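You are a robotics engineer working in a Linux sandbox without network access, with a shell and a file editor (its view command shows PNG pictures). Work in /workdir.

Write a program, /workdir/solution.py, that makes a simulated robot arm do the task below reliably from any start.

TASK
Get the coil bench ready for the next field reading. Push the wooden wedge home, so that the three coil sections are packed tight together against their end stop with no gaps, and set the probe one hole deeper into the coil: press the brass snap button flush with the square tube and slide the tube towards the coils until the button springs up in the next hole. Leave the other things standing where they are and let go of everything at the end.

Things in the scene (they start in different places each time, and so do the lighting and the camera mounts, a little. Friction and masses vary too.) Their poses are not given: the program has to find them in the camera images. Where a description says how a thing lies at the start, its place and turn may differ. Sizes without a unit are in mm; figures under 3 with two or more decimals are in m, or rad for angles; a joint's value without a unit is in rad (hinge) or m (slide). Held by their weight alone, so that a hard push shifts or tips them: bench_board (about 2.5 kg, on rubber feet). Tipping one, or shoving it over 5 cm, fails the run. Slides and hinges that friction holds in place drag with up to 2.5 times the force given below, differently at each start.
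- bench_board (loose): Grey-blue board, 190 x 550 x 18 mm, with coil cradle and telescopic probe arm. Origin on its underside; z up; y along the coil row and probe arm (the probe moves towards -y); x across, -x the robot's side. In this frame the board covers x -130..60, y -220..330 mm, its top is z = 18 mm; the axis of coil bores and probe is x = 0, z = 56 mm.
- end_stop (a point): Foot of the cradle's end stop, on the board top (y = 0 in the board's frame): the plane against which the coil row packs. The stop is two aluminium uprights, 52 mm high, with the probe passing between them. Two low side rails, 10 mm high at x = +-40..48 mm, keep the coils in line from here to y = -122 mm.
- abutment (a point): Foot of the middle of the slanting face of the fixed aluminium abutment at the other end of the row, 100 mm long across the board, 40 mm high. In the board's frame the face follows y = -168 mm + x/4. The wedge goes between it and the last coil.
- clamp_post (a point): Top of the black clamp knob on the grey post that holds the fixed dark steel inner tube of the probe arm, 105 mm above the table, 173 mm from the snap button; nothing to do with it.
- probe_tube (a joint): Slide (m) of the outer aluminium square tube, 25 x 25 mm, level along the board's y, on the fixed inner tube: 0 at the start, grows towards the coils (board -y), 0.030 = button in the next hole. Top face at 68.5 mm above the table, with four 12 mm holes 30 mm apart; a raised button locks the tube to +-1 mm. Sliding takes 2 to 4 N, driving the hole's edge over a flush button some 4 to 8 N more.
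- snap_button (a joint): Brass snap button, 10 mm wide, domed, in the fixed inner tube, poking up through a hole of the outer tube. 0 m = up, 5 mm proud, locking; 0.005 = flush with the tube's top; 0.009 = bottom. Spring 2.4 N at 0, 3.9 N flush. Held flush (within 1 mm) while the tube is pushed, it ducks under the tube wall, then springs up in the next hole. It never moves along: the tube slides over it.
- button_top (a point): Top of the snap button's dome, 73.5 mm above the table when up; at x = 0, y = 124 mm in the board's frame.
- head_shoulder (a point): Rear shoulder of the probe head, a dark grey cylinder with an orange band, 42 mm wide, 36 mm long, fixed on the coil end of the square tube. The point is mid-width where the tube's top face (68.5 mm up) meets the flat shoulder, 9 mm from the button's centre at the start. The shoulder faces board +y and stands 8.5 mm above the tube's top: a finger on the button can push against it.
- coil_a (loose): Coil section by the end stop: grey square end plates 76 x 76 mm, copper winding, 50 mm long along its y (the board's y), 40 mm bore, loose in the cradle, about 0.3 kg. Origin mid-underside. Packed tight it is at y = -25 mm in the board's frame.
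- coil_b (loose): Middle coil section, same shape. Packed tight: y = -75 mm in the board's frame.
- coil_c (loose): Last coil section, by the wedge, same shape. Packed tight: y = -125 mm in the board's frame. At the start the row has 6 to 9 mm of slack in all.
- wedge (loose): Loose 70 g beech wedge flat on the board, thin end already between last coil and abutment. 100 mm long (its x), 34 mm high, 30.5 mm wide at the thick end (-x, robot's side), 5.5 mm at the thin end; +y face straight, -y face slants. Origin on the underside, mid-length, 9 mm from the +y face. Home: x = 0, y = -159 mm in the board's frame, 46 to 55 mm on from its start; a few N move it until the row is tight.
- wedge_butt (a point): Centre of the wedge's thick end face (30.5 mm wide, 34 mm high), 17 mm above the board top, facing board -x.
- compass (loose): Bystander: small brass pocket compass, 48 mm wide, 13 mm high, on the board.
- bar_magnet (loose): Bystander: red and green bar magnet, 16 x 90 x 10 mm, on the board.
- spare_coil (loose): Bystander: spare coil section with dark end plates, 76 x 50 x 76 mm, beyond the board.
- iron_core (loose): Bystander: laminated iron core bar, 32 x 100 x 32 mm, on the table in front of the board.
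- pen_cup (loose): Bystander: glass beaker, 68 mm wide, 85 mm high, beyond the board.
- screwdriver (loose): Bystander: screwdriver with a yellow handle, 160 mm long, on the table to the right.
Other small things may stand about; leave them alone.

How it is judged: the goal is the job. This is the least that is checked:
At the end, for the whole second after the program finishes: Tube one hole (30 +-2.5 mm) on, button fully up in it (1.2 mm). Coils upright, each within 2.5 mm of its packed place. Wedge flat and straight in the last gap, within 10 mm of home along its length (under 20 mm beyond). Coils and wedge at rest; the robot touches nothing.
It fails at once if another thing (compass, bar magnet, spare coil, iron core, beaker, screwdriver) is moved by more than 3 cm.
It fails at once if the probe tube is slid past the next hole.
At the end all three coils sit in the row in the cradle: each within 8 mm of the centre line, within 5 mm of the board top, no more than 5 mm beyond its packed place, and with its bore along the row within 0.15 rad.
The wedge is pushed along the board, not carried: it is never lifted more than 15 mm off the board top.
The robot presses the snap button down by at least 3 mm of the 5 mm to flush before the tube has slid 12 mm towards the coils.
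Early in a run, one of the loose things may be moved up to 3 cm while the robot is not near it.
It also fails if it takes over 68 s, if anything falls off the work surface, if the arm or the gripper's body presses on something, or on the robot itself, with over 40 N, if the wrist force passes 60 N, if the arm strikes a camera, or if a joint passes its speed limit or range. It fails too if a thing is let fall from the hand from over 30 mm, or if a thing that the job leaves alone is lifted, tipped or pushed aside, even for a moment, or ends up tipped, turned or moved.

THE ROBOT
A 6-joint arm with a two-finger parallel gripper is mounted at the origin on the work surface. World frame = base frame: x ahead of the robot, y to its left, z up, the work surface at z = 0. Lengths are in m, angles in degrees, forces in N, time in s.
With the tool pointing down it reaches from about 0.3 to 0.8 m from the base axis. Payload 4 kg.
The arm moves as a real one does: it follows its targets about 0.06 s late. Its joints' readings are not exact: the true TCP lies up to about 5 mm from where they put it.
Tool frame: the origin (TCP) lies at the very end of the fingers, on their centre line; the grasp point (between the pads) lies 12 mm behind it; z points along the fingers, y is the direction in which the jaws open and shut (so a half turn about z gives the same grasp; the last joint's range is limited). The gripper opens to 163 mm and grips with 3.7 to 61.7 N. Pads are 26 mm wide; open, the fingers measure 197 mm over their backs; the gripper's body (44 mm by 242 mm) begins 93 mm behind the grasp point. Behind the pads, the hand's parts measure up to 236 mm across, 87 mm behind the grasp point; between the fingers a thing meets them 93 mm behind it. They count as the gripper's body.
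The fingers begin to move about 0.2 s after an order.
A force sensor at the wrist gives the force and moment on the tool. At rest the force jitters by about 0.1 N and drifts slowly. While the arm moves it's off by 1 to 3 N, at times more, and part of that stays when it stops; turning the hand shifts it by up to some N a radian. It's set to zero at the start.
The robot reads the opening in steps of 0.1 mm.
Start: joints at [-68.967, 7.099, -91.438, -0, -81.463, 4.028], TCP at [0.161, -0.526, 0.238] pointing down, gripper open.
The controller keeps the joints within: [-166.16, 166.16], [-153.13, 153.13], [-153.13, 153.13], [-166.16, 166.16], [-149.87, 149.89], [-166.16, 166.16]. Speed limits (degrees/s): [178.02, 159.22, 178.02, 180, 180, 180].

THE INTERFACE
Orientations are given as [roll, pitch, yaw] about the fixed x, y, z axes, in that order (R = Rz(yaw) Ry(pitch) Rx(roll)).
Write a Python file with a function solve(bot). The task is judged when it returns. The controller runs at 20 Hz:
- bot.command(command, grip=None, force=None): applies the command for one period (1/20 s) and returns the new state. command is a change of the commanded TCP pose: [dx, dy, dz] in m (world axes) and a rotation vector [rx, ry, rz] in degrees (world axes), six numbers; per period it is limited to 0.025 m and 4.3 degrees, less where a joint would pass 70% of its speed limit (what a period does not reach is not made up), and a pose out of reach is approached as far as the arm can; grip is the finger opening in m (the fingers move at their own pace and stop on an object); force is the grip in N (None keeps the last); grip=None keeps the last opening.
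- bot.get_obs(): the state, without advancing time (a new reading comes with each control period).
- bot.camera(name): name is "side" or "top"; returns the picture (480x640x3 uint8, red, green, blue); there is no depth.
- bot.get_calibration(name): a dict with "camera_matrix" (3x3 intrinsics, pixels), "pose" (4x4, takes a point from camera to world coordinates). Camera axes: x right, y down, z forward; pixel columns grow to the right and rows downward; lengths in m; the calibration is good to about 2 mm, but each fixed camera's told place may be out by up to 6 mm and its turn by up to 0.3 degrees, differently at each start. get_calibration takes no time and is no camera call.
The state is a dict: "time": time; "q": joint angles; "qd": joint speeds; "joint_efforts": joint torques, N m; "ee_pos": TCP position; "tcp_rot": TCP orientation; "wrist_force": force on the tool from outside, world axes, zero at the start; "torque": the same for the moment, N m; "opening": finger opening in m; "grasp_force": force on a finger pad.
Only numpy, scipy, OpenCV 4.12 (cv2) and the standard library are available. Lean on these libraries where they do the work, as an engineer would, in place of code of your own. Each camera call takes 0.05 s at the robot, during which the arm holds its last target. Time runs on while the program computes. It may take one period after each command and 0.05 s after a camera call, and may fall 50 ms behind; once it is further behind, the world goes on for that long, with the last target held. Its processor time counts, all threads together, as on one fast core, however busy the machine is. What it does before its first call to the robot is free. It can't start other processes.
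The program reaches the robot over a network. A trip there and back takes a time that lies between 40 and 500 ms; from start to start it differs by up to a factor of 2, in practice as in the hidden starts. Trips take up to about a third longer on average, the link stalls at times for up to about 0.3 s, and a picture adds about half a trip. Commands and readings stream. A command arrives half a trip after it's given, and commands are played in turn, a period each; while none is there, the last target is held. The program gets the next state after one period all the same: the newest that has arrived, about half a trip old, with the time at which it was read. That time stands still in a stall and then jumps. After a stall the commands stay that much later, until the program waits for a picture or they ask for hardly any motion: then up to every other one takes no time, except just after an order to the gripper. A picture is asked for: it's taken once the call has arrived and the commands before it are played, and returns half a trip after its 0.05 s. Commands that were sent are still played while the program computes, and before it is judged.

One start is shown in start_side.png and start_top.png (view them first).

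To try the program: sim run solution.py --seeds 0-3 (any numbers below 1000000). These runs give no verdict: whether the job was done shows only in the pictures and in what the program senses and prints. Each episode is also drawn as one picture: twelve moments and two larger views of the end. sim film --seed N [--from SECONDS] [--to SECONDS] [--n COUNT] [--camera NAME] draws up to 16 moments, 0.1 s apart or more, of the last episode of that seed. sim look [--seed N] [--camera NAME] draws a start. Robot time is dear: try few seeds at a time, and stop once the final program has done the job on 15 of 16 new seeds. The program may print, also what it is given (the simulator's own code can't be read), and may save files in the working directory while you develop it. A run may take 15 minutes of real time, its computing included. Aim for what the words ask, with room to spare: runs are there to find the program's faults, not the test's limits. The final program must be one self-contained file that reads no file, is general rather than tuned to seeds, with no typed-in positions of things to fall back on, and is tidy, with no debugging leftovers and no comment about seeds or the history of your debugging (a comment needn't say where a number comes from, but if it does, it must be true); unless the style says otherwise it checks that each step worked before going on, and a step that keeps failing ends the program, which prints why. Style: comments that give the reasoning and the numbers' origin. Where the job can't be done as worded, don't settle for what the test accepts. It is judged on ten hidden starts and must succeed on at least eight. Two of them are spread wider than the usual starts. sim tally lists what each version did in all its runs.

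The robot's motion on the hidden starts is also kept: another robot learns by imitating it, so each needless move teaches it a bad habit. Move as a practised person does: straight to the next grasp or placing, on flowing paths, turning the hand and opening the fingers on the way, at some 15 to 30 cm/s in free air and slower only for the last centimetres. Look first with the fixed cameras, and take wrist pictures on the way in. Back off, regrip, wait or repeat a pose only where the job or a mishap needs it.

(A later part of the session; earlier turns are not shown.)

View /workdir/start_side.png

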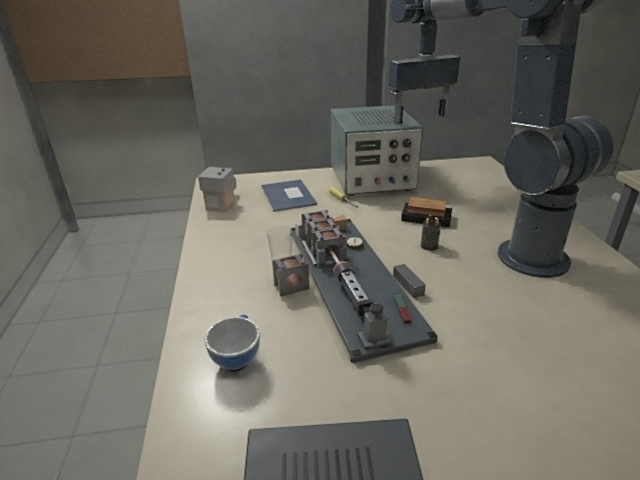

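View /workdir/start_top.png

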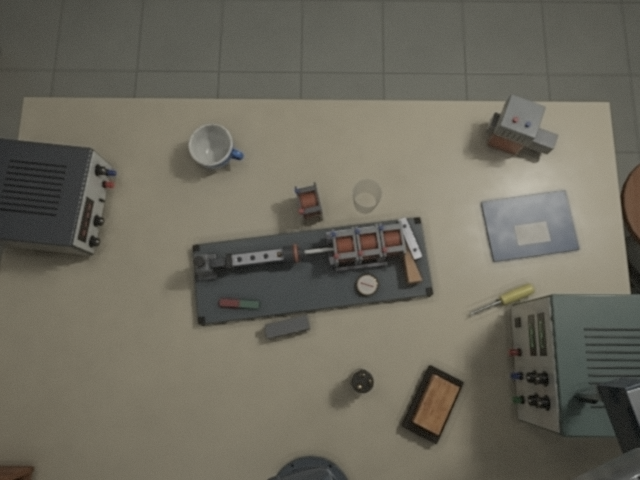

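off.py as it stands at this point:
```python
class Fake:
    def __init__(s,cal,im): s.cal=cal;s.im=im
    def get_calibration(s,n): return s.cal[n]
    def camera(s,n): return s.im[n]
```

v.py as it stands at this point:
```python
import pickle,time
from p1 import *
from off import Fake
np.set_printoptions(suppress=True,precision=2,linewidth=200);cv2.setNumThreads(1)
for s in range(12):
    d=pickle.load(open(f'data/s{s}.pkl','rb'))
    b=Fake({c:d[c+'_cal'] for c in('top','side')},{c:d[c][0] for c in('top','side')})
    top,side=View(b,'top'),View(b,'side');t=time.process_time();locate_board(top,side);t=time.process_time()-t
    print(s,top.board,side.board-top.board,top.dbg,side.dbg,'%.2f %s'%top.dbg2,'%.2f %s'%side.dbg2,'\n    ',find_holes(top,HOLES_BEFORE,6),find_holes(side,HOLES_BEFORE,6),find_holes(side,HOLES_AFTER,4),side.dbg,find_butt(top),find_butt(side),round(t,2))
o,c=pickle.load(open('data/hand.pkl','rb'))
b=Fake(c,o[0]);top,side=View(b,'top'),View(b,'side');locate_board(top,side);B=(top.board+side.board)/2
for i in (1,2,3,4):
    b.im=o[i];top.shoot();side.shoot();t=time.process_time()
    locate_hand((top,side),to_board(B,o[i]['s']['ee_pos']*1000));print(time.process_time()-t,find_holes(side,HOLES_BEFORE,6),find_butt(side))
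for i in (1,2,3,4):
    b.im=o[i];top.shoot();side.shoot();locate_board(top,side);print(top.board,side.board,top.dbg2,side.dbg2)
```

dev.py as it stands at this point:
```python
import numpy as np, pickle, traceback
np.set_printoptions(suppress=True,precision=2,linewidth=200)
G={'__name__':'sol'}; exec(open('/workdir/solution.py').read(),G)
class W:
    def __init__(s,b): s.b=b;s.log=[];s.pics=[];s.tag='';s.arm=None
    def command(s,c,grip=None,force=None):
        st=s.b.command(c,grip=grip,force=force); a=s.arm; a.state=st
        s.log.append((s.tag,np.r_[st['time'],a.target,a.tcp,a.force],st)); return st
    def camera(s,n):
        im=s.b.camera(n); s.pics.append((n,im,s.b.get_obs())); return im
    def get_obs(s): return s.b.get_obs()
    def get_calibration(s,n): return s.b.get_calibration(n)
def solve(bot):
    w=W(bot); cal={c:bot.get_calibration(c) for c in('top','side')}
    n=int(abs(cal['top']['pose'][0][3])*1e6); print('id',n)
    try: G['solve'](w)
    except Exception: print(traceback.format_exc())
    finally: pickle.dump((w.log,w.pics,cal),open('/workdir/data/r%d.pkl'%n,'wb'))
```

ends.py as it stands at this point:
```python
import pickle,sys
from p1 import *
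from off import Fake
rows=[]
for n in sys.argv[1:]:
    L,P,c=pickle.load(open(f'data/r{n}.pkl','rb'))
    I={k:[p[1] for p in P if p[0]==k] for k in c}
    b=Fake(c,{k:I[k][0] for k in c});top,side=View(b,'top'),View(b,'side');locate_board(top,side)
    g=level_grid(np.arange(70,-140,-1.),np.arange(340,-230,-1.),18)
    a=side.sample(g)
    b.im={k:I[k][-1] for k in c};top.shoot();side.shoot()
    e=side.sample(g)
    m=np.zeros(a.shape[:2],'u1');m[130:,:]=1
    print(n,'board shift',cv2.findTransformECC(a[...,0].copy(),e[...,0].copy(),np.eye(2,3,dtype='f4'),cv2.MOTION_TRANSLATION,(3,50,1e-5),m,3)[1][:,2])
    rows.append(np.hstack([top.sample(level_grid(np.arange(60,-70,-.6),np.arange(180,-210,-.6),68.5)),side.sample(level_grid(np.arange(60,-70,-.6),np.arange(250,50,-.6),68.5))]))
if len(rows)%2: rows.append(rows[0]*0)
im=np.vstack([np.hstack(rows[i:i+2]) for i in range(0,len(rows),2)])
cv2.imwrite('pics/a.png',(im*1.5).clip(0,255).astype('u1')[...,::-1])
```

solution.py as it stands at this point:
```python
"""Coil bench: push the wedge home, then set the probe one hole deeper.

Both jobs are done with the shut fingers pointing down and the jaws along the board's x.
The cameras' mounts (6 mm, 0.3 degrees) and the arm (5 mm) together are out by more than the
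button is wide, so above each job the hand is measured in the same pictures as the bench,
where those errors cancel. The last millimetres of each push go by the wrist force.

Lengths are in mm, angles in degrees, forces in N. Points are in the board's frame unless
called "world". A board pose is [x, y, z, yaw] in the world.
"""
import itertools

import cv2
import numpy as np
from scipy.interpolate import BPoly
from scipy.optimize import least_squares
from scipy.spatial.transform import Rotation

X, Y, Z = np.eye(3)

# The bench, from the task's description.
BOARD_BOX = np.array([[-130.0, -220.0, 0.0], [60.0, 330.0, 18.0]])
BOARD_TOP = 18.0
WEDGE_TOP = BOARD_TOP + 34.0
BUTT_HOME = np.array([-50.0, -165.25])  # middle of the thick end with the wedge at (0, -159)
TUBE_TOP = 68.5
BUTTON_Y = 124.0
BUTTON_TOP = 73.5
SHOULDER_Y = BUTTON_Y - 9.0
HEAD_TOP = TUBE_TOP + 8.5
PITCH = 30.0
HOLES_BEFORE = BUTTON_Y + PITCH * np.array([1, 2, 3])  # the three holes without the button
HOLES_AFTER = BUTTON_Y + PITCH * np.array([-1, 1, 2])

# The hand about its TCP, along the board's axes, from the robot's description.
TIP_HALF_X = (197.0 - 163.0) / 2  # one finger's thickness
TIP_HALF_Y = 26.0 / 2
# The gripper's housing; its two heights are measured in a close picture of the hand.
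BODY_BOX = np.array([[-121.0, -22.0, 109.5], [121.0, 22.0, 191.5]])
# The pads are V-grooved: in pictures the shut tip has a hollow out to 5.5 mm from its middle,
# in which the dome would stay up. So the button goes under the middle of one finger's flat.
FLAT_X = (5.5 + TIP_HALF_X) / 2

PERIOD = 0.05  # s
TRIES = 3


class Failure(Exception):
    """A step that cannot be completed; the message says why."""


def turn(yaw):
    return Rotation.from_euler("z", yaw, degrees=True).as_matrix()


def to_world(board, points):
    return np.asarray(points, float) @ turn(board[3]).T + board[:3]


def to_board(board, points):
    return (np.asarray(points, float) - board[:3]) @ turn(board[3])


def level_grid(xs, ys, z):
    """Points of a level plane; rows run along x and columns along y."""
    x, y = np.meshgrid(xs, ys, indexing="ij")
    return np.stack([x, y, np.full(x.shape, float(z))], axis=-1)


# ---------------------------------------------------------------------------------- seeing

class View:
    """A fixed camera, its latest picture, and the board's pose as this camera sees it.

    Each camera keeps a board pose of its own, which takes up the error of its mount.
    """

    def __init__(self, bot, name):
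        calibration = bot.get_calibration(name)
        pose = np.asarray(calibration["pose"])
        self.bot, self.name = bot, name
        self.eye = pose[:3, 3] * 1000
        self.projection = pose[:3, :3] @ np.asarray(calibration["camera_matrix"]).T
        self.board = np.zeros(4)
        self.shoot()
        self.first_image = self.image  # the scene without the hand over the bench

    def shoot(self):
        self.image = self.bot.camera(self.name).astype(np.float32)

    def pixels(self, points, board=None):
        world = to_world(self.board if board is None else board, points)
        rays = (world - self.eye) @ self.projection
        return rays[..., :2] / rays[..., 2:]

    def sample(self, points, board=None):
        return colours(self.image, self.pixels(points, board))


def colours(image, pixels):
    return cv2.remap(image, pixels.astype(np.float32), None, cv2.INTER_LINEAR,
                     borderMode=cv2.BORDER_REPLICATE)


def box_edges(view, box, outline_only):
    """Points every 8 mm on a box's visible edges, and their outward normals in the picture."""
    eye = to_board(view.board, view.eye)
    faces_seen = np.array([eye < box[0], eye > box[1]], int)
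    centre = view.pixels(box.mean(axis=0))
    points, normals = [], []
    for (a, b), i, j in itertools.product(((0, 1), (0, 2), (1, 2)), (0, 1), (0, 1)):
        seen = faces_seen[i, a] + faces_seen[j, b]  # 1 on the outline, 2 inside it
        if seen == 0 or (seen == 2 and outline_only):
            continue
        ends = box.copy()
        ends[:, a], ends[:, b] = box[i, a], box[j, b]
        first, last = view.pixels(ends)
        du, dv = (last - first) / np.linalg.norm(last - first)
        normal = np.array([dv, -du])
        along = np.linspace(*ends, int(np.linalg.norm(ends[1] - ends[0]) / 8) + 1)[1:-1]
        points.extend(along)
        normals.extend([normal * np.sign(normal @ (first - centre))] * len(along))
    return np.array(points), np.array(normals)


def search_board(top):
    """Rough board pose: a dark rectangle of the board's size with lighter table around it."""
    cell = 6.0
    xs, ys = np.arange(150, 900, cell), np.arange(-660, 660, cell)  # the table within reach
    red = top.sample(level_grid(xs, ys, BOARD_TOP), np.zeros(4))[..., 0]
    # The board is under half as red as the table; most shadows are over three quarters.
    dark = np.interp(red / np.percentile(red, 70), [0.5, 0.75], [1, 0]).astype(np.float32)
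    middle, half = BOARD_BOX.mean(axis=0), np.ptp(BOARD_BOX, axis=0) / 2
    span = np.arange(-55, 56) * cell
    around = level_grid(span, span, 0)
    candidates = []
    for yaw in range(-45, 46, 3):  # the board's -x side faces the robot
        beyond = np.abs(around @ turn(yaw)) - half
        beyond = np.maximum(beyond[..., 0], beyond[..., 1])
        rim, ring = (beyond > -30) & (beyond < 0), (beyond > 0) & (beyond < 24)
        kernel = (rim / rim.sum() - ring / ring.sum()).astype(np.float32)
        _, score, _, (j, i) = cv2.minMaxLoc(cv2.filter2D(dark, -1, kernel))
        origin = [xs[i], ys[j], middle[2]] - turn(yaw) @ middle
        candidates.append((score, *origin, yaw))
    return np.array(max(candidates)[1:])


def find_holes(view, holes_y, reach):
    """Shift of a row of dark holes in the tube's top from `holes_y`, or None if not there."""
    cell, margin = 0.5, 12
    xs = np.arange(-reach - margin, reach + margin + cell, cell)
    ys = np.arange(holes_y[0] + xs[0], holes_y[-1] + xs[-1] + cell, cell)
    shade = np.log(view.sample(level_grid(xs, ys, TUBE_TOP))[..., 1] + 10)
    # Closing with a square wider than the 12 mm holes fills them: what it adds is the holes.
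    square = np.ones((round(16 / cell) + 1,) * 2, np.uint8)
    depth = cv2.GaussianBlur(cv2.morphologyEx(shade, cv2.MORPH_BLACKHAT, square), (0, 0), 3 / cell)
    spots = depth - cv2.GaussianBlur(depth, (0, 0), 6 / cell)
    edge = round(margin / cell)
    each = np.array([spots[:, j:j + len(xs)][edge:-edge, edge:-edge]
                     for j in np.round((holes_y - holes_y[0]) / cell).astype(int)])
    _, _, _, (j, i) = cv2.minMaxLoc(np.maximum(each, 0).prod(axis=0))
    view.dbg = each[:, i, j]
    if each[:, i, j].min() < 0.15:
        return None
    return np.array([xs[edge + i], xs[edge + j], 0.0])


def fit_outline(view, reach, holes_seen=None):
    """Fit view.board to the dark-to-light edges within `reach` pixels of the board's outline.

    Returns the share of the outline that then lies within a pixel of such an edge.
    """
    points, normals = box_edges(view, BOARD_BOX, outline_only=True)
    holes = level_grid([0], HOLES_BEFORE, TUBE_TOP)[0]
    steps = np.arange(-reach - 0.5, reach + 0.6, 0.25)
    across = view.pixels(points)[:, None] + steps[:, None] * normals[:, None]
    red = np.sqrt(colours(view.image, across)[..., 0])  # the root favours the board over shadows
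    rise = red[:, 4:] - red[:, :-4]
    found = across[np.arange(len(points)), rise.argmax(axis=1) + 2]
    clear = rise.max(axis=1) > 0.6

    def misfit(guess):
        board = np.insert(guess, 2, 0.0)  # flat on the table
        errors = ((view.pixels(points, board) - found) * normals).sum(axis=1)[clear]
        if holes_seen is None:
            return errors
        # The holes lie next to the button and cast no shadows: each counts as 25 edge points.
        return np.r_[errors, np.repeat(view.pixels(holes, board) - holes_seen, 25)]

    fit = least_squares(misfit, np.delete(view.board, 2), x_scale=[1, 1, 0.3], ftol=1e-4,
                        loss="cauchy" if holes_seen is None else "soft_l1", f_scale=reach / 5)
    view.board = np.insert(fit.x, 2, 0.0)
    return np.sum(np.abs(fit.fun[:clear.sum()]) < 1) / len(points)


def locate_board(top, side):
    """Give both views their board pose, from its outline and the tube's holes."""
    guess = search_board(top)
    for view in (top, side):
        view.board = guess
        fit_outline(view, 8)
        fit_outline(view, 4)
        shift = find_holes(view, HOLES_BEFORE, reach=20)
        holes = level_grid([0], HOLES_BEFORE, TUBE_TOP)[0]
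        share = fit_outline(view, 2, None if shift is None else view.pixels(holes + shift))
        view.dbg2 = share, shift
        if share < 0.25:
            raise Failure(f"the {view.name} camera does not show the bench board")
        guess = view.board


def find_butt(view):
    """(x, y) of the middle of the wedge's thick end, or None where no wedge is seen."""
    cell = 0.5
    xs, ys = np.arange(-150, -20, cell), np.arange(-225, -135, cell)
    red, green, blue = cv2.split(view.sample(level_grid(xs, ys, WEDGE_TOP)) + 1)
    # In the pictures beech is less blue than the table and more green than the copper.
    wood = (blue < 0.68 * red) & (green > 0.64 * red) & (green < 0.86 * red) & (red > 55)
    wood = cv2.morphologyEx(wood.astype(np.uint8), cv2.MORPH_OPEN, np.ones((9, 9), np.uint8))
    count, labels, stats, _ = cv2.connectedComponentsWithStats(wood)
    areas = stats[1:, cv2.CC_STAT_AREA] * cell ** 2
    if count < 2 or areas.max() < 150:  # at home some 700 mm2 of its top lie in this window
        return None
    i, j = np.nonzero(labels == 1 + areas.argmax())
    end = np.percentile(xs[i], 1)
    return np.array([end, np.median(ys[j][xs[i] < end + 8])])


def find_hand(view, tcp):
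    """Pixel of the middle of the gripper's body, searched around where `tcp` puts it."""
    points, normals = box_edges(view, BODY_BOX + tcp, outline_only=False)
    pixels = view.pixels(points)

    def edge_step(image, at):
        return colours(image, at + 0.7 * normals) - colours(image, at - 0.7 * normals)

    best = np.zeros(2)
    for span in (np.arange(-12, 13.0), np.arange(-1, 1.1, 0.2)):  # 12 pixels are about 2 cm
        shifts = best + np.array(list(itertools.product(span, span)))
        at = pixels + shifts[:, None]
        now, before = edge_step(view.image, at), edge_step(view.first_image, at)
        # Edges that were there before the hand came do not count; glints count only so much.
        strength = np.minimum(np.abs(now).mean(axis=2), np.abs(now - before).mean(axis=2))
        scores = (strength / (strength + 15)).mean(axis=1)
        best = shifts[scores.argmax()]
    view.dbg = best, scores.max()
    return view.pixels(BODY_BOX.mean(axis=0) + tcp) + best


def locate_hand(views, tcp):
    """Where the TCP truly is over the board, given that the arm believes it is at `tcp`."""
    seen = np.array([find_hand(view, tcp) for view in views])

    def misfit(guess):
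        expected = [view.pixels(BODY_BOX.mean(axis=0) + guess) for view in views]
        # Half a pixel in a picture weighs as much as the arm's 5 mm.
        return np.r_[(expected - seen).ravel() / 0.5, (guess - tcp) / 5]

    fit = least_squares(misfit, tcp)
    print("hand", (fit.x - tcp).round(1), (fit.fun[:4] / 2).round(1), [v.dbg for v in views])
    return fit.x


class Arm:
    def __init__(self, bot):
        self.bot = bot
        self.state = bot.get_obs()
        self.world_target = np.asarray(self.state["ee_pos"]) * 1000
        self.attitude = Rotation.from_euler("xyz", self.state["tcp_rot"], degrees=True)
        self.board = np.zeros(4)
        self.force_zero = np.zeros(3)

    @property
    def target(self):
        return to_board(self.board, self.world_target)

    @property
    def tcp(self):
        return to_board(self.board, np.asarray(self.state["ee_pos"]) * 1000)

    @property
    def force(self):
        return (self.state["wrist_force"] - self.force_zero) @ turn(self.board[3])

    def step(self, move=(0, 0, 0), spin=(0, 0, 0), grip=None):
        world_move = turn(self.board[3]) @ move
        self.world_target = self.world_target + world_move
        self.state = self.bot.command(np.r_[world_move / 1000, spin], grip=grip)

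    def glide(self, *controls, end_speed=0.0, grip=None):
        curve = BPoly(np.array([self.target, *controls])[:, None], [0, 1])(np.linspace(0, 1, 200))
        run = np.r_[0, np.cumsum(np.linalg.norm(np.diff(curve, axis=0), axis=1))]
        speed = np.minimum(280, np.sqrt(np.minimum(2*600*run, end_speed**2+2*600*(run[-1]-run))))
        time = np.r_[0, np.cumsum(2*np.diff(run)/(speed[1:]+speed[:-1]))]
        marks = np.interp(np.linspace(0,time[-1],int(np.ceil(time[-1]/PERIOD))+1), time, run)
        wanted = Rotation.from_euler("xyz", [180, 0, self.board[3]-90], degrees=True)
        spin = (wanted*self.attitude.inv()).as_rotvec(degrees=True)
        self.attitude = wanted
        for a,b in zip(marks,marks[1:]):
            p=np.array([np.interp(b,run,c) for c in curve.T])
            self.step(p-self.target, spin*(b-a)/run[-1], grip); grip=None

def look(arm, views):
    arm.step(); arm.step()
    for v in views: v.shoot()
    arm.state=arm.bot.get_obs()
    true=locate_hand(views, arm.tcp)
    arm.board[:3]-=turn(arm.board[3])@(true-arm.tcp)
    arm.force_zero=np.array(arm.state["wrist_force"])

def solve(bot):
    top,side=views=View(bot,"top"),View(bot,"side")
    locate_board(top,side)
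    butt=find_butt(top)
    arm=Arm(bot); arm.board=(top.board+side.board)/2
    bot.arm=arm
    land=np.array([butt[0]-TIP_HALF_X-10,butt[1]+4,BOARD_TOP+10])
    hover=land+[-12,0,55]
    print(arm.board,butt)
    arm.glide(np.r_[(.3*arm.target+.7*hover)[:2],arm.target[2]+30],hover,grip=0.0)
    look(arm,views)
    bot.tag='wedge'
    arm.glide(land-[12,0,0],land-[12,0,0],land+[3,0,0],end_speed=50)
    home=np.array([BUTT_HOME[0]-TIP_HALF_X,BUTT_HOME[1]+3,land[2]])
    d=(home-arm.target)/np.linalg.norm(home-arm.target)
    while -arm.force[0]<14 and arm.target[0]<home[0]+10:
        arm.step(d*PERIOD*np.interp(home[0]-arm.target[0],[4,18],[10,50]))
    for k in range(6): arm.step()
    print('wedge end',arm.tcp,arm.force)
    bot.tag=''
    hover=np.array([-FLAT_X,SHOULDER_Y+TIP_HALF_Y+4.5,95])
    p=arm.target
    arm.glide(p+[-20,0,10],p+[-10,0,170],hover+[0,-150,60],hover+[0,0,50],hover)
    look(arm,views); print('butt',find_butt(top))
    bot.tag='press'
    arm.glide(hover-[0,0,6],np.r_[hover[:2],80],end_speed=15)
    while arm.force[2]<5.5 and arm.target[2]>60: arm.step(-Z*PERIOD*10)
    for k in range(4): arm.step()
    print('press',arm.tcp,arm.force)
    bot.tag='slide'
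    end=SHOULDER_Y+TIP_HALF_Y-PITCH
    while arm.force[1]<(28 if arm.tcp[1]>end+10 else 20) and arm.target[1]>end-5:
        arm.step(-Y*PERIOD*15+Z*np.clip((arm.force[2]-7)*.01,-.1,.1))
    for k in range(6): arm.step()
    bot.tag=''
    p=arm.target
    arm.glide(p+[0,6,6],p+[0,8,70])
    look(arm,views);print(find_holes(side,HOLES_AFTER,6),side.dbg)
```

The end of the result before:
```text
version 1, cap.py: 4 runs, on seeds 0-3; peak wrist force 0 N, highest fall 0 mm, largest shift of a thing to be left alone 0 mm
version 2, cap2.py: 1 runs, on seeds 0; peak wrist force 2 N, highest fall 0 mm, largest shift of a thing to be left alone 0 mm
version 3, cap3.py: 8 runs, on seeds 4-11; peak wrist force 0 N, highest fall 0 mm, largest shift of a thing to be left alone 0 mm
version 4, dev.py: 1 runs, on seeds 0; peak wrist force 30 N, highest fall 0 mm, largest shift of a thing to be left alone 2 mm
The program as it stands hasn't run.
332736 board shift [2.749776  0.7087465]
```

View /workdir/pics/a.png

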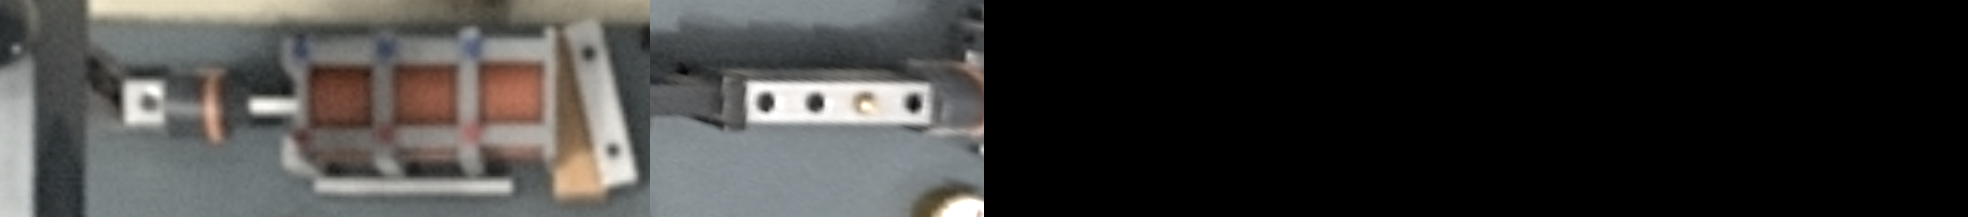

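```bash
cd /workdir; cat > v.py <<'E'
import pickle,sys
from p1 import *
from off import Fake
np.set_printoptions(suppress=True,precision=2,linewidth=200)
L,P,c=pickle.load(open(f'data/r332736.pkl','rb'))
I={k:[p[1] for p in P if p[0]==k] for k in c}
b=Fake(c,{k:I[k][0] for k in c});top,side=View(b,'top'),View(b,'side');locate_board(top,side)
for i in range(4):
    b.im={k:I[k][i] for k in c};top.shoot();side.shoot()
    print(find_holes(side,HOLES_BEFORE,6))
    for v in (top,side):
        B=v.board.copy();fit_outline(v,3);fit_outline(v,2);print(i,v.name,v.board-B);v.board=B
for tag in('wedge','slide'):
    k=max(i for i,l in enumerate(L) if l[0]==tag)
    for t,r,s in L[k:k+(36 if tag=='wedge' else 14)]: print(t,'%.2f'%r[0],' '.join('%6.1f'%v for v in r[1:]))
for t,r,s in L[:50:3]: print(t,'%.2f'%r[0],' '.join('%6.1f'%v for v in r[1:]),s['opening'])
for n,_,s in P: print(n,s['time'],s['ee_pos']*1000,s['tcp_rot'],s['opening'])
E
python3 v.py
```

```text
[-0.5 -0.5  0. ]
0 top [ 0.29 -1.01  0.   -0.06]
0 side [ 1.03 -3.53  0.   -0.21]
[-0.5 -0.5  0. ]
1 top [-0.81 -1.43  0.   -0.44]
1 side [ 1.09 -3.47  0.   -0.21]
[-0.5  0.   0. ]
2 top [ 0.35 -0.7   0.   -0.09]
2 side [ 0.98 -3.38  0.   -0.24]
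None
3 top [-0.41 -1.47  0.   -0.33]
3 side [-0.22 -5.43  0.   -0.39]
wedge 5.92  -67.7 -162.4   28.0  -69.9 -162.7   28.0  -14.6    4.1    7.8
 5.97  -68.3 -162.4   28.4  -69.9 -162.7   28.0  -14.8    4.1    7.9
 6.03  -69.8 -162.3   29.9  -69.9 -162.7   28.0  -14.7    4.1    7.8
 6.08  -71.6 -162.2   33.0  -69.9 -162.7   28.0  -13.7    4.2    6.8
 6.12  -73.2 -161.9   37.7  -69.8 -162.7   28.3   -8.7    4.5   -1.7
 6.17  -74.4 -161.2   44.0  -69.4 -162.7   29.5   -3.9   -0.2   -1.8
 6.23  -75.2 -159.8   51.6  -69.9 -162.7   33.7   -0.7   -0.7   -0.7
 6.28  -75.4 -157.6   60.7  -71.8 -162.3   39.2   -1.8   -0.5   -0.5
 6.32  -75.0 -154.3   70.8  -73.0 -161.8   43.9   -1.8   -1.3    0.3
 6.38  -73.7 -149.4   81.8  -75.1 -160.0   54.8   -0.7   -0.9   -0.5
 6.43  -71.7 -142.7   93.3  -76.6 -157.6   63.8   -1.9   -0.8   -1.4
 6.48  -68.9 -134.6  103.9  -76.6 -153.9   74.2   -2.3   -1.6   -0.7
 6.53  -65.7 -125.2  113.2  -75.1 -148.6   85.6   -2.8   -2.4    0.1
 6.58  -62.2 -114.8  121.3  -72.1 -141.5   97.5   -2.1   -2.2   -0.2
 6.63  -58.5 -103.6  128.1  -68.2 -132.9  108.8   -0.7   -0.8    0.4
 6.68  -54.7  -91.7  133.7  -64.0 -122.9  118.7    2.5   -0.9    1.7
 6.73  -50.9  -79.4  138.2  -59.8 -112.0  127.3   -0.9   -1.3    1.3
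 6.78  -47.1  -66.7  141.7  -55.7 -100.4  134.4   -0.8   -1.3    0.2
 6.83  -43.5  -53.8  144.2  -51.8  -88.2  139.9    0.7   -1.3    1.6
 6.88  -39.9  -40.7  146.0  -48.6  -77.7  143.4    0.9   -0.8    2.5
 6.93  -36.6  -27.5  147.0  -44.5  -62.8  146.9   -0.3    0.1    1.9
 6.98  -33.3  -14.3  147.4  -41.0  -49.8  148.8    0.3   -0.0    1.2
 7.03  -30.3   -1.0  147.1  -37.6  -36.6  150.0    0.9   -1.5    1.1
 7.08  -27.4   12.3  146.4  -34.9  -25.6  150.5   -0.2   -0.2    1.5
 7.13  -24.7   25.7  145.1  -31.3  -10.1  150.6   -1.2    0.5    2.1
 7.18  -22.2   39.0  143.2  -28.3    3.3  150.1   -1.0    0.9    1.6
 7.23  -19.9   52.2  140.9  -25.6   16.6  149.1   -0.3    2.0   -0.2
 7.28  -17.8   65.4  138.0  -23.3   29.8  147.7    0.1   -0.3   -0.4
 7.33  -16.0   78.5  134.6  -21.4   42.9  145.7    0.8   -0.6    0.2
 7.38  -14.4   91.2  130.4  -19.9   53.7  143.6    0.5    0.2    0.2
 7.42  -13.2  102.4  126.0  -17.8   66.9  140.6   -1.5    1.1    1.0
 7.48  -12.3  111.9  121.2  -15.6   82.1  136.4   -0.3    1.2    0.2
 7.53  -11.8  119.6  116.1  -14.3   92.4  132.9    0.2    1.4    0.1
 7.58  -11.5  125.5  110.9  -13.1  103.7  128.2    0.8    1.3   -1.3
 7.63  -11.3  129.4  105.8  -12.2  114.6  122.1   -0.7    0.8   -0.3
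 7.68  -11.3  131.5  101.3  -11.8  121.8  116.7   -1.7    0.8    0.6
slide 12.97  -11.2   92.8   70.6  -11.1   96.6   70.3    0.4   18.6    4.4
 13.03  -11.2   93.2   71.2  -11.1   96.6   70.3    0.4   18.5    4.2
 13.07  -11.2   94.2   73.1  -11.1   96.6   70.3    0.5   18.7    4.0
 13.12  -11.2   95.3   76.5  -11.1   96.6   70.3    0.5   18.6    4.3
 13.18  -11.2   96.4   81.5  -11.1   96.6   70.3    0.7   18.6    1.6
 13.22  -11.2   97.4   87.9  -11.4   96.3   70.6    7.2   10.6  -11.1
 13.26  -11.2   98.2   95.8  -12.5   95.8   71.3    6.6   12.8  -12.4
 13.32  -11.2   99.0  105.2  -14.5   94.8   74.7    2.5    9.5  -12.1
 13.38  -11.2   99.6  114.6  -15.6   94.6   81.3    0.4    0.7   -1.6
 13.43  -11.2  100.1  122.6  -15.9   94.6   89.6    0.5    0.9    0.4
 13.47  -11.2  100.3  129.1  -15.1   95.5   99.6   -1.1    0.7    0.5
 13.53  -11.2  100.5  134.1  -14.1   96.5  110.0   -0.7    1.1   -0.6
 13.57  -11.2  100.7  137.7  -13.1   97.4  119.3    0.2   -0.0   -0.5
 13.62  -11.2  100.7  139.9  -12.2   98.0  127.2   -1.0   -0.0   -0.7
 0.38 -372.7 -670.2  237.8 -373.4 -671.8  237.7   -0.1   -0.0    0.1 0.163308
 0.53 -368.4 -661.0  238.5 -373.0 -671.0  239.0   -0.5   -0.1   -0.8 0.163308
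 0.68 -358.1 -638.8  240.0 -368.2 -660.4  239.5   -2.1   -0.3    0.2 0.154008
 0.84 -342.4 -604.7  241.5 -356.1 -634.2  240.7   -0.5   -1.4   -0.0 0.12424800000000001
 0.99 -324.8 -566.8  241.8 -339.3 -599.3  242.6   -0.2    0.4   -0.7 0.094736
 1.14 -307.2 -528.9  240.6 -321.6 -560.7  243.4    0.4    1.0    0.3 0.065224
 1.28 -289.7 -491.0  237.6 -304.8 -524.9  242.1   -1.4    0.1    0.5 0.037324
 1.44 -272.3 -453.4  232.8 -286.3 -485.0  238.6    0.4   -1.8   -0.3 0.006572000000000001
 1.59 -255.0 -416.0  225.7 -269.0 -447.2  233.4   -0.4    1.2    0.9 0.000496
 1.74 -237.8 -379.0  216.3 -252.6 -409.2  226.0    0.7    0.5    0.4 0.000496
 1.89 -221.0 -342.7  204.2 -235.4 -372.4  216.2    2.1    0.0    0.5 0.000496
 2.04 -204.6 -307.3  189.2 -218.6 -336.3  203.7    2.0    0.3   -0.2 0.000496
 2.18 -188.8 -273.2  171.0 -202.9 -303.1  189.8   -1.0    0.3   -0.6 0.000496
 2.34 -173.8 -240.7  149.5 -185.9 -267.3  171.0    1.3    1.2    0.2 0.000496
 2.49 -159.7 -210.4  124.6 -170.9 -235.0  148.8   -1.0    0.1   -0.6 0.000496
 2.62 -149.3 -187.8  102.3 -158.7 -208.4  126.4    1.3   -0.5   -0.1 0.000496
 2.79 -143.4 -175.1   88.0 -148.5 -184.1  101.1    1.5    0.7   -1.6 0.000496
top 0.1083 [ 160.69 -525.46  237.67] [180.     0.09 -73.  ] 0.163308
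side 0.25 [ 160.7  -525.46  237.67] [180.     0.09 -72.99] 0.163308
top 3.1833 [394.29 -26.05  83.64] [179.96  -0.06 -90.28] 0.000496
side 3.3333 [394.4  -26.14  83.64] [179.98  -0.08 -90.28] 0.000496
top 8.0833 [523.13 276.23  96.18] [-179.91   -0.09  -90.25] 0.000496
side 8.2167 [523.06 276.19  96.01] [-179.92   -0.09  -90.25] 0.000496
top 13.9417 [520.62 242.9  137.12] [179.92  -0.07 -90.34] 0.000496
side 14.0667 [520.48 242.96 137.14] [179.92  -0.1  -90.3 ] 0.000496
```

```bash
cd /workdir; cat > p2.py <<'E'


# ---------------------------------------------------------------------------------- moving

class Arm:
    """Streams TCP targets. It speaks in the board's frame, placed by `self.board`."""

    SPEED = 300.0  # mm/s, peak in free air
    ACCELERATION = 600.0  # mm/s2; the arm overshoots by some mm if stopped more sharply
    LAG = 0.25  # s from a command to its effect in the state: a trip plus the arm's own lag
    BUMP = 15.0  # far over the 1 to 3 N that motion alone puts on the sensor

    def __init__(self, bot, board):
        self.bot, self.board = bot, board
        self.state = bot.get_obs()
        self.world_target = np.asarray(self.state["ee_pos"]) * 1000
        self.attitude = Rotation.from_euler("xyz", self.state["tcp_rot"], degrees=True)
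        self.force_zero = np.zeros(3)
        self.fresh = True  # False while the link stalls
        bot.arm = self  # DEV

    @property
    def target(self):
        return to_board(self.board, self.world_target)

    @property
    def tcp(self):
        return to_board(self.board, np.asarray(self.state["ee_pos"]) * 1000)

    @property
    def force(self):
        return (self.state["wrist_force"] - self.force_zero) @ turn(self.board[3])

    def step(self, move=(0, 0, 0), spin=(0, 0, 0), grip=None):
        world_move = turn(self.board[3]) @ move
        self.world_target = self.world_target + world_move
        state = self.bot.command(np.r_[world_move / 1000, spin], grip=grip)
        self.fresh, self.state = state["time"] > self.state["time"], state

    def glide(self, *guides, end_velocity=(0, 0, 0), grip=None):
        """One smooth Bezier curve past the guides to the last one, squaring the hand on the way."""
        *between, end = guides
        for periods in itertools.count(4):  # the shortest time that keeps to the limits
            run_in = np.asarray(end_velocity) * periods * PERIOD / (len(between) + 3)
            controls = np.array([self.target, self.target, *between, end - run_in, end])
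            phase = np.linspace(0, 1, periods + 1)
            moves = np.diff(BPoly(controls[:, None], [0, 1])(phase), axis=0)
            speed = np.linalg.norm(moves, axis=1).max() / PERIOD
            acceleration = np.linalg.norm(np.diff(moves, axis=0), axis=1).max() / PERIOD ** 2
            if speed <= self.SPEED and acceleration <= self.ACCELERATION:
                break
        # Of the two yaws that put the jaws along the board's x, this one is next to the start's.
        square = Rotation.from_euler("xyz", [180, 0, self.board[3] - 90], degrees=True)
        spin = (square * self.attitude.inv()).as_rotvec(degrees=True)
        self.attitude = square
        limit = np.linalg.norm(self.force) + self.BUMP
        for move, share in zip(moves, np.diff(-np.cos(np.pi * phase) / 2)):
            self.step(move, spin * share, grip)
            grip = None
            if np.linalg.norm(self.force) > limit:
                self.step(self.tcp - self.target)  # take back what was sent beyond the obstacle
                raise Failure("the hand met something where the way should be free")

    def advance(self, direction, speed, press=None):
        """One period of a move in contact, bearing down with `press` N if that is given."""
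        if not self.fresh:  # no news of the force: do not push on blindly
            self.step()
            return
        # The arm gives about 5 N per mm, so the target is kept from running far ahead of it.
        room = speed * self.LAG + 2.5 - (self.target - self.tcp) @ direction
        move = direction * np.clip(room, 0, speed * PERIOD)
        if press is not None:  # a gain low enough to be stable with the lag
            move = move + Z * np.clip(0.02 * (self.force[2] - press), -0.15, 0.3)
        self.step(move)

    def push(self, direction, goal, profile, stop, press=None):
        """Move along `direction` until stop() (True) or until 8 mm past `goal` (False).

        `profile` is (distances left to the goal, speeds there in mm/s).
        """
        for _ in range(round(8 / PERIOD)):  # no push takes half of 8 s
            if stop():
                return True
            left = (goal - self.target) @ direction
            if left < -8:
                break
            self.advance(direction, np.interp(left, *profile), press)
        return False

    def ease_off(self, direction):
        """Unload a push before lifting: a loaded finger would drag the bench up with it."""
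        back = max((self.target - self.tcp) @ direction, 0) + 2.5
        for share in (0.4, 0.3, 0.2, 0.1):
            self.step(-direction * back * share)


# --------------------------------------------------------------------------------- the job

def look(arm, top, side):
    """From above a job: follow the board if it was moved, and line the arm up with it."""
    for _ in range(2):  # the arm runs 0.06 s late; let it arrive
        arm.step()
    top.shoot()
    side.shoot()
    arm.state = arm.bot.get_obs()
    arm.force_zero = np.array(arm.state["wrist_force"])
    shift = find_holes(side, HOLES_BEFORE, reach=5)
    print('shift', shift)  # DEV
    if shift is None or np.linalg.norm(shift) > 2:
        locate_board(top, side)
        arm.board = (top.board + side.board) / 2
    error = locate_hand((top, side), arm.tcp) - arm.tcp
    arm.board[:3] -= turn(arm.board[3]) @ error


def behind_wedge(butt, z):
    """TCP 15 mm clear of the wedge's thick end.

    It is 3 mm off centre towards the coils, so that at home the finger misses the abutment.
    """
    return np.array([butt[0] - TIP_HALF_X - 15, butt[1] + 3, z])


def push_wedge(arm, butt, force):
    """Swing down behind the wedge and drive it until the row pushes back with `force`."""
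    height = BOARD_TOP + 12  # the finger covers the middle of the butt and clears the board
    start = behind_wedge(butt, height)
    home = behind_wedge(BUTT_HOME, height) + 15 * X
    arm.bot.tag = 'wedge'  # DEV
    arm.glide(start - 3 * X + 6 * Z, start + 10 * X, end_velocity=50 * X)
    # The wedge follows the abutment's slant towards the coils, and the finger goes with it.
    direction = X + Y * np.clip((home[1] - start[1]) / (home[0] - start[0]), 0, 0.25)
    direction /= np.linalg.norm(direction)
    arm.push(direction, home, ([3, 20], [9, 60]), lambda: -arm.force[0] > force)
    print('wedge', arm.tcp - home, arm.force)  # DEV
    arm.ease_off(direction)
    arm.bot.tag = ''  # DEV


def over_tube(travel, z):
    """TCP for the tube slid by `travel`: the finger's edge midway from shoulder to first hole."""
    return np.array([-FLAT_X, (SHOULDER_Y + BUTTON_Y) / 2 + TIP_HALF_Y - travel, z])


def pack_coils(arm, top, side):
    """Push the wedge home. Ends above the button, from where the top camera sees the result."""
    butt, side_butt = find_butt(top), find_butt(side)
    if butt is None:
        raise Failure("the wedge is not to be seen in its gap")
    hover = behind_wedge(butt, WEDGE_HOVER)
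    # The hand starts just above tall instruments: keep its height for the first half of the way.
    level = np.r_[(0.3 * arm.target + 0.7 * hover)[:2], arm.target[2] + 90]
    arm.glide(level, hover, grip=0.0)
    look(arm, top, side)
    # The arm now hides the wedge from above, but the side camera shows if it was moved meanwhile.
    side_now = find_butt(side)
    print('butt', butt, side_butt, side_now, top.board, side.board)  # DEV
    if side_butt is not None and side_now is not None and side_now[0] < side_butt[0] - 5:
        butt[0] += side_now[0] - side_butt[0]
        hover = behind_wedge(butt, WEDGE_HOVER)
    if np.linalg.norm((hover - arm.target)[:2]) > 15:
        arm.glide(hover)

    for force in WEDGE_FORCES:
        push_wedge(arm, butt, force)
        # An arch that passes some 30 mm above the coils, whose tops are 94 mm up.
        above_button = over_tube(0, BUTTON_HOVER)
        arch = [arm.target + [-10, 0, 140], np.array([-45, -40, 190]), above_button + 50 * Z]
        arm.glide(*arch, above_button)
        look(arm, top, side)
        butt = find_butt(top)
        print('butt', butt)  # DEV
        if butt is None:
            raise Failure("the wedge is not to be seen after the push")
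        short = BUTT_HOME[0] - butt[0]
        if short < 5:  # two pixels; with the 1:4 taper, about 1 mm over the whole row
            return
        if force != WEDGE_FORCES[-1]:
            arm.glide(*arch[::-1], behind_wedge(butt, WEDGE_HOVER))
    raise Failure(f"the wedge sticks {short:.0f} mm short of home")


def press_button(arm, travel):
    """Come down until the finger lies on the tube, the button flush. True if it got that low."""
    goal = over_tube(travel, TUBE_TOP)
    arm.bot.tag = 'press'  # DEV
    arm.glide(over_tube(travel, HEAD_TOP + 2), end_velocity=-18 * Z)
    # The spring gives 3.9 N at most; anything more is the tube.
    touched = arm.push(-Z, goal, ([1, 6], [4, 18]), lambda: arm.force[2] > 5.5)
    print('press', arm.tcp - goal, arm.force)  # DEV
    arm.step(Z * max(arm.tcp[2] - 0.4 - arm.target[2], 0))  # take back what the lag added
    return touched and arm.tcp[2] < (TUBE_TOP + HEAD_TOP) / 2


def slide_tube(arm):
    """Bear on the tube and push it towards the coils until the button catches. True if it did.

    The finger travels with the first hole and ends short of the second, so the button is free
    to spring up there and the tube cannot overrun.
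    """
    locked = np.array([-FLAT_X, SHOULDER_Y + TIP_HALF_Y - PITCH - 1, TUBE_TOP])  # 1 mm of play
    drag = []

    def left():
        return arm.tcp[1] - locked[1]

    def stopped():
        resistance = arm.force[1]
        if 9 < left() < 19:  # the button is under the wall here: plain sliding
            drag.append(resistance)
        caught = left() < 4 and bool(drag) and resistance > np.median(drag) + 3.5
        return caught or resistance > TUBE_JAM

    arm.bot.tag = 'slide'  # DEV
    # Slow while the hole's edge ducks the button, and again where the button is to catch.
    profile = ([1, 9, 20, 27], [8, 30, 30, 18])
    caught = arm.push(-Y, locked, profile, stopped, press=8) and left() < 4
    print('slide', left(), np.median(drag), arm.force)  # DEV
    arm.ease_off(-Y)
    arm.bot.tag = 'up'  # DEV
    return caught


def advance_probe(arm, top, side):
    """From above the button, set the tube one hole on, and end with the hand clear of it."""
    travel = 0.0
    for _ in range(TRIES):
        caught = press_button(arm, travel) and slide_tube(arm)
        arm.glide(np.r_[arm.target[:2] + [0, 4], BUTTON_HOVER + 15])
        side.shoot()
        shift = find_holes(side, HOLES_AFTER, reach=6)
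        print('end', caught, shift, side.dbg)  # DEV
        # A catch that was felt needs only rough support from the picture.
        if shift is not None and abs(shift[1]) <= (5 if caught else 1.5):
            return
        shift = find_holes(side, HOLES_BEFORE - PITCH / 2, reach=20)
        if shift is None:
            raise Failure("the tube's holes are not to be seen after the slide")
        travel = PITCH / 2 - shift[1]
        if travel < 4:  # still locked, so the finger missed the button: measure again
            travel = 0.0
            look(arm, top, side)
    raise Failure(f"the tube stays {PITCH - travel:.0f} mm short of the next hole")


def solve(bot):
    cv2.setNumThreads(1)  # the time of all threads counts
    top, side = View(bot, "top"), View(bot, "side")
    try:
        locate_board(top, side)
        arm = Arm(bot, (top.board + side.board) / 2)
        pack_coils(arm, top, side)
        advance_probe(arm, top, side)
    except Failure as reason:
        print(f"Stopped: {reason}.")
    else:
        print("Done: the wedge is home and the probe is one hole deeper.")
E
python3 - <<'E'
s=open('p1.py').read()
s=s.replace("PERIOD = 0.05  # s\n","""WEDGE_HOVER = WEDGE_TOP + 25  # TCP heights for the pictures, clear even before the hand is measured
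BUTTON_HOVER = HEAD_TOP + 16
WEDGE_FORCES = (20.0, 24.0, 28.0)
TUBE_JAM = 32.0  # just over the worst drag described: 2.5 x (4 + 8) N

PERIOD = 0.05  # s
""").replace("BUTTON_TOP = 73.5\n","")
open('p1.py','w').write(s)
d=open('dev.py').read()
d=d.replace("a=s.arm; a.state=st\n","a=s.arm; old=a.state; a.state=st\n").replace("; return st\n","; a.state=old; return st\n")
open('dev.py','w').write(d)
E
cat > plot.py <<'E'
import pickle,sys,numpy as np,cv2
rows=[]
for n in sys.argv[1:]:
    L,_,_=pickle.load(open(f'data/r{n}.pkl','rb'));r=[]
    for tags,ax,lo,hi in((('wedge',),4,-100,-60),(('press',),6,80,65),(('slide','up'),5,135,92)):
        im=np.full((260,560,3),255,'u1');A=np.array([l[1] for l in L if l[0] in tags])
        for f in range(0,31,5): cv2.line(im,(0,220-f*7),(560,220-f*7),(220,)*3);cv2.putText(im,str(f),(0,220-f*7),0,.35,(0,0,0))
        for x in range(-100,140,5):
            u=int((x-lo)/(hi-lo)*560);cv2.line(im,(u,0),(u,260),(220,)*3);cv2.putText(im,str(x),(u,255),0,.35,(0,0,0))
        if len(A):
          for k,s,c in((7,-1,(0,0,255)),(8,1,(0,160,0)),(9,1,(255,0,0))):
            cv2.polylines(im,[np.c_[(A[:,ax]-lo)/(hi-lo)*560,220-s*A[:,k]*7].astype('i4')],0,c,1,cv2.LINE_AA)
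        cv2.putText(im,n+' '+tags[0],(30,20),0,.5,(0,0,0));r.append(im)
    rows.append(np.hstack(r))
cv2.imwrite('pics/b.png',np.vstack(rows))
E
cat > go.sh <<'E'
cat p1.py p2.py > solution.py; sim run dev.py --seeds $1 > out.txt; grep -v -e printed -e drawn out.txt | sed 's/np.float32//g;s/array//g;s/(forces.*limit)//'; ids=$(awk '$1=="id"{print $2}' out.txt); python3 ends.py $ids; python3 plot.py $ids
E
bash go.sh 1-4
```

View /workdir/pics/b.png

View /workdir/pics/a.png

```text
seed 1: ran (17.95 s, 0.21 s of it while the program computed)
  peaks : {'wrist_N': 15.38, 'joint_speed': 0.24}
    id 315230
    shift [-0.5  0.   0. ]
    hand [0.7 3.4 2. ] [-0.   0.3 -0.4 -0. ] [(([-1.8, -0.4]), (0.48159072)), (([ 0.8, -0.2]), (0.6218225))]
    butt [-103. -173.] [-102.5 -169.5] [-103.25 -173.5 ] [533.02 153.97   0.    10.58] [538.53 147.15   0.    10.55]
    wedge [ 4.67 -1.11  0.43] [-12.69  -2.54   4.72]
    shift [2. 1. 0.]
    hand [1.1 2.7 1.6] [ 0.3 -0.6  0.6  0.1] [(([-2. ,  0.2]), (0.57378703)), (([-0.4, -0. ]), (0.58653396))]
    butt [ -51.62 -163.5 ]
    press [ 0.41 -0.28  0.08] [2.19 0.86 7.43]
    slide -1.3328922432664427 7.053145550460931 [ 2.58 10.88  7.39]
    end True [0. 0. 0.] [0.6  0.42 0.4 ]
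    Done: the wedge is home and the probe is one hole deeper.
seed 2: ran (16.57 s, 0.18 s of it while the program computed)
  peaks : {'wrist_N': 22.52, 'joint_speed': 0.27}
    id 326660
    shift [0.  0.5 0. ]
    hand [ 7.   2.  -2.1] [ 0.1 -0.1  0.3 -0. ] [(([-0.8, -3.6]), (0.32951513)), (([-2.8,  1. ]), (0.407916))]
    butt [ -99. -175.] [ -92.5 -155. ] [ -92.5 -156.5] [578.65 -89.24   0.    -9.36] [581.25 -80.86   0.    -9.02]
    wedge [ 4.92 -1.57  0.38] [-11.24  -2.     3.11]
    shift [2.5 1.5 0. ]
    hand [10.2  3.6  1.4] [-0.1  0.8 -0.6 -0.2] [(([-0.8, -6.2]), (0.37035546)), (([-4. ,  0.4]), (0.46556294))]
    butt [ -51.98 -161.5 ]
    press [ 0.39 -0.31 -0.15] [-0.5   2.43  6.87]
    slide -1.0337622040571262 7.81560873025869 [-0.34 12.42  7.53]
    end True [ 0.  -0.5  0. ] [0.26 0.47 0.47]
    Done: the wedge is home and the probe is one hole deeper.
seed 3: ran (14.94 s, 0.1 s of it while the program computed)
  peaks : {'wrist_N': 23.81, 'joint_speed': 0.23}
    id 339689
    shift [0.5 0.5 0. ]
    hand [-0.9 -5.8  4.9] [-0.3  0.6 -1.  -0.1] [(([ 3.8, -0.4]), (0.33519015)), (([ 0.8, -2.4]), (0.41398582))]
    butt [-101.5 -175.5] [ -97.5 -164.5] [ -98.5 -167. ] [555.45 -34.74   0.     1.44] [554.84 -33.05   0.     1.89]
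    wedge [ 0.2  -0.35 -0.18] [-20.3    3.71  10.96]
    shift [0.5 0.5 0. ]
    hand [ 1.7  2.3 -0.1] [ 0.1 -0.   0.1 -0. ] [(([-1.2, -0.8]), (0.45870233)), (([-0.6,  0.6]), (0.5238107))]
    butt [ -47. -164.]
    press [ 0.6  -0.06  3.28] [-0.3   3.17  7.25]
    slide 0.42822435747109466 6.566635835894879 [ 2.14 11.38  7.53]
    end True [ 0.5 -1.5  0. ] [0.28 0.45 0.49]
    Done: the wedge is home and the probe is one hole deeper.
seed 4: ran (16.41 s, 0.09 s of it while the program computed)
  peaks : {'wrist_N': 25.26, 'joint_speed': 0.29}
    id 316286
    shift [ 0.  -0.5  0. ]
    hand [ 1.  -0.2  0.4] [ 0.1 -0.1  0.2  0. ] [(([ 0.2, -0.4]), (0.31556773)), (([-0.6, -0.2]), (0.6055943))]
    butt [ -92.5 -172.5] [ -91.5 -157.5] [ -91.5 -159. ] [583.   -19.68   0.    -9.75] [590.3  -13.32   0.    -9.32]
    wedge [ 1.09 -0.59 -0.15] [-21.19   4.21  11.82]
    shift [ 0.  -0.5  0. ]
    hand [1.3 0.9 2.9] [-0.1  0.3 -0.2 -0. ] [(([-0.4, -1.4]), (0.39144018)), (([-0.4, -1. ]), (0.5842876))]
    butt [ -46.   -162.75]
    press [ 0.65 -0.22  1.61] [1.28 1.11 8.2 ]
    slide 0.8305294011195485 5.959456172602947 [2.32 9.55 7.38]
    end True [0. 0. 0.] [0.28 0.37 0.32]
    Done: the wedge is home and the probe is one hole deeper.
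4 run
315230 board shift [-0.24584849 -2.3756073 ]
326660 board shift [ 0.70328647 -4.290717  ]
339689 board shift [-0.09473038 -0.40231872]
316286 board shift [-4.080396    0.38835156]
```

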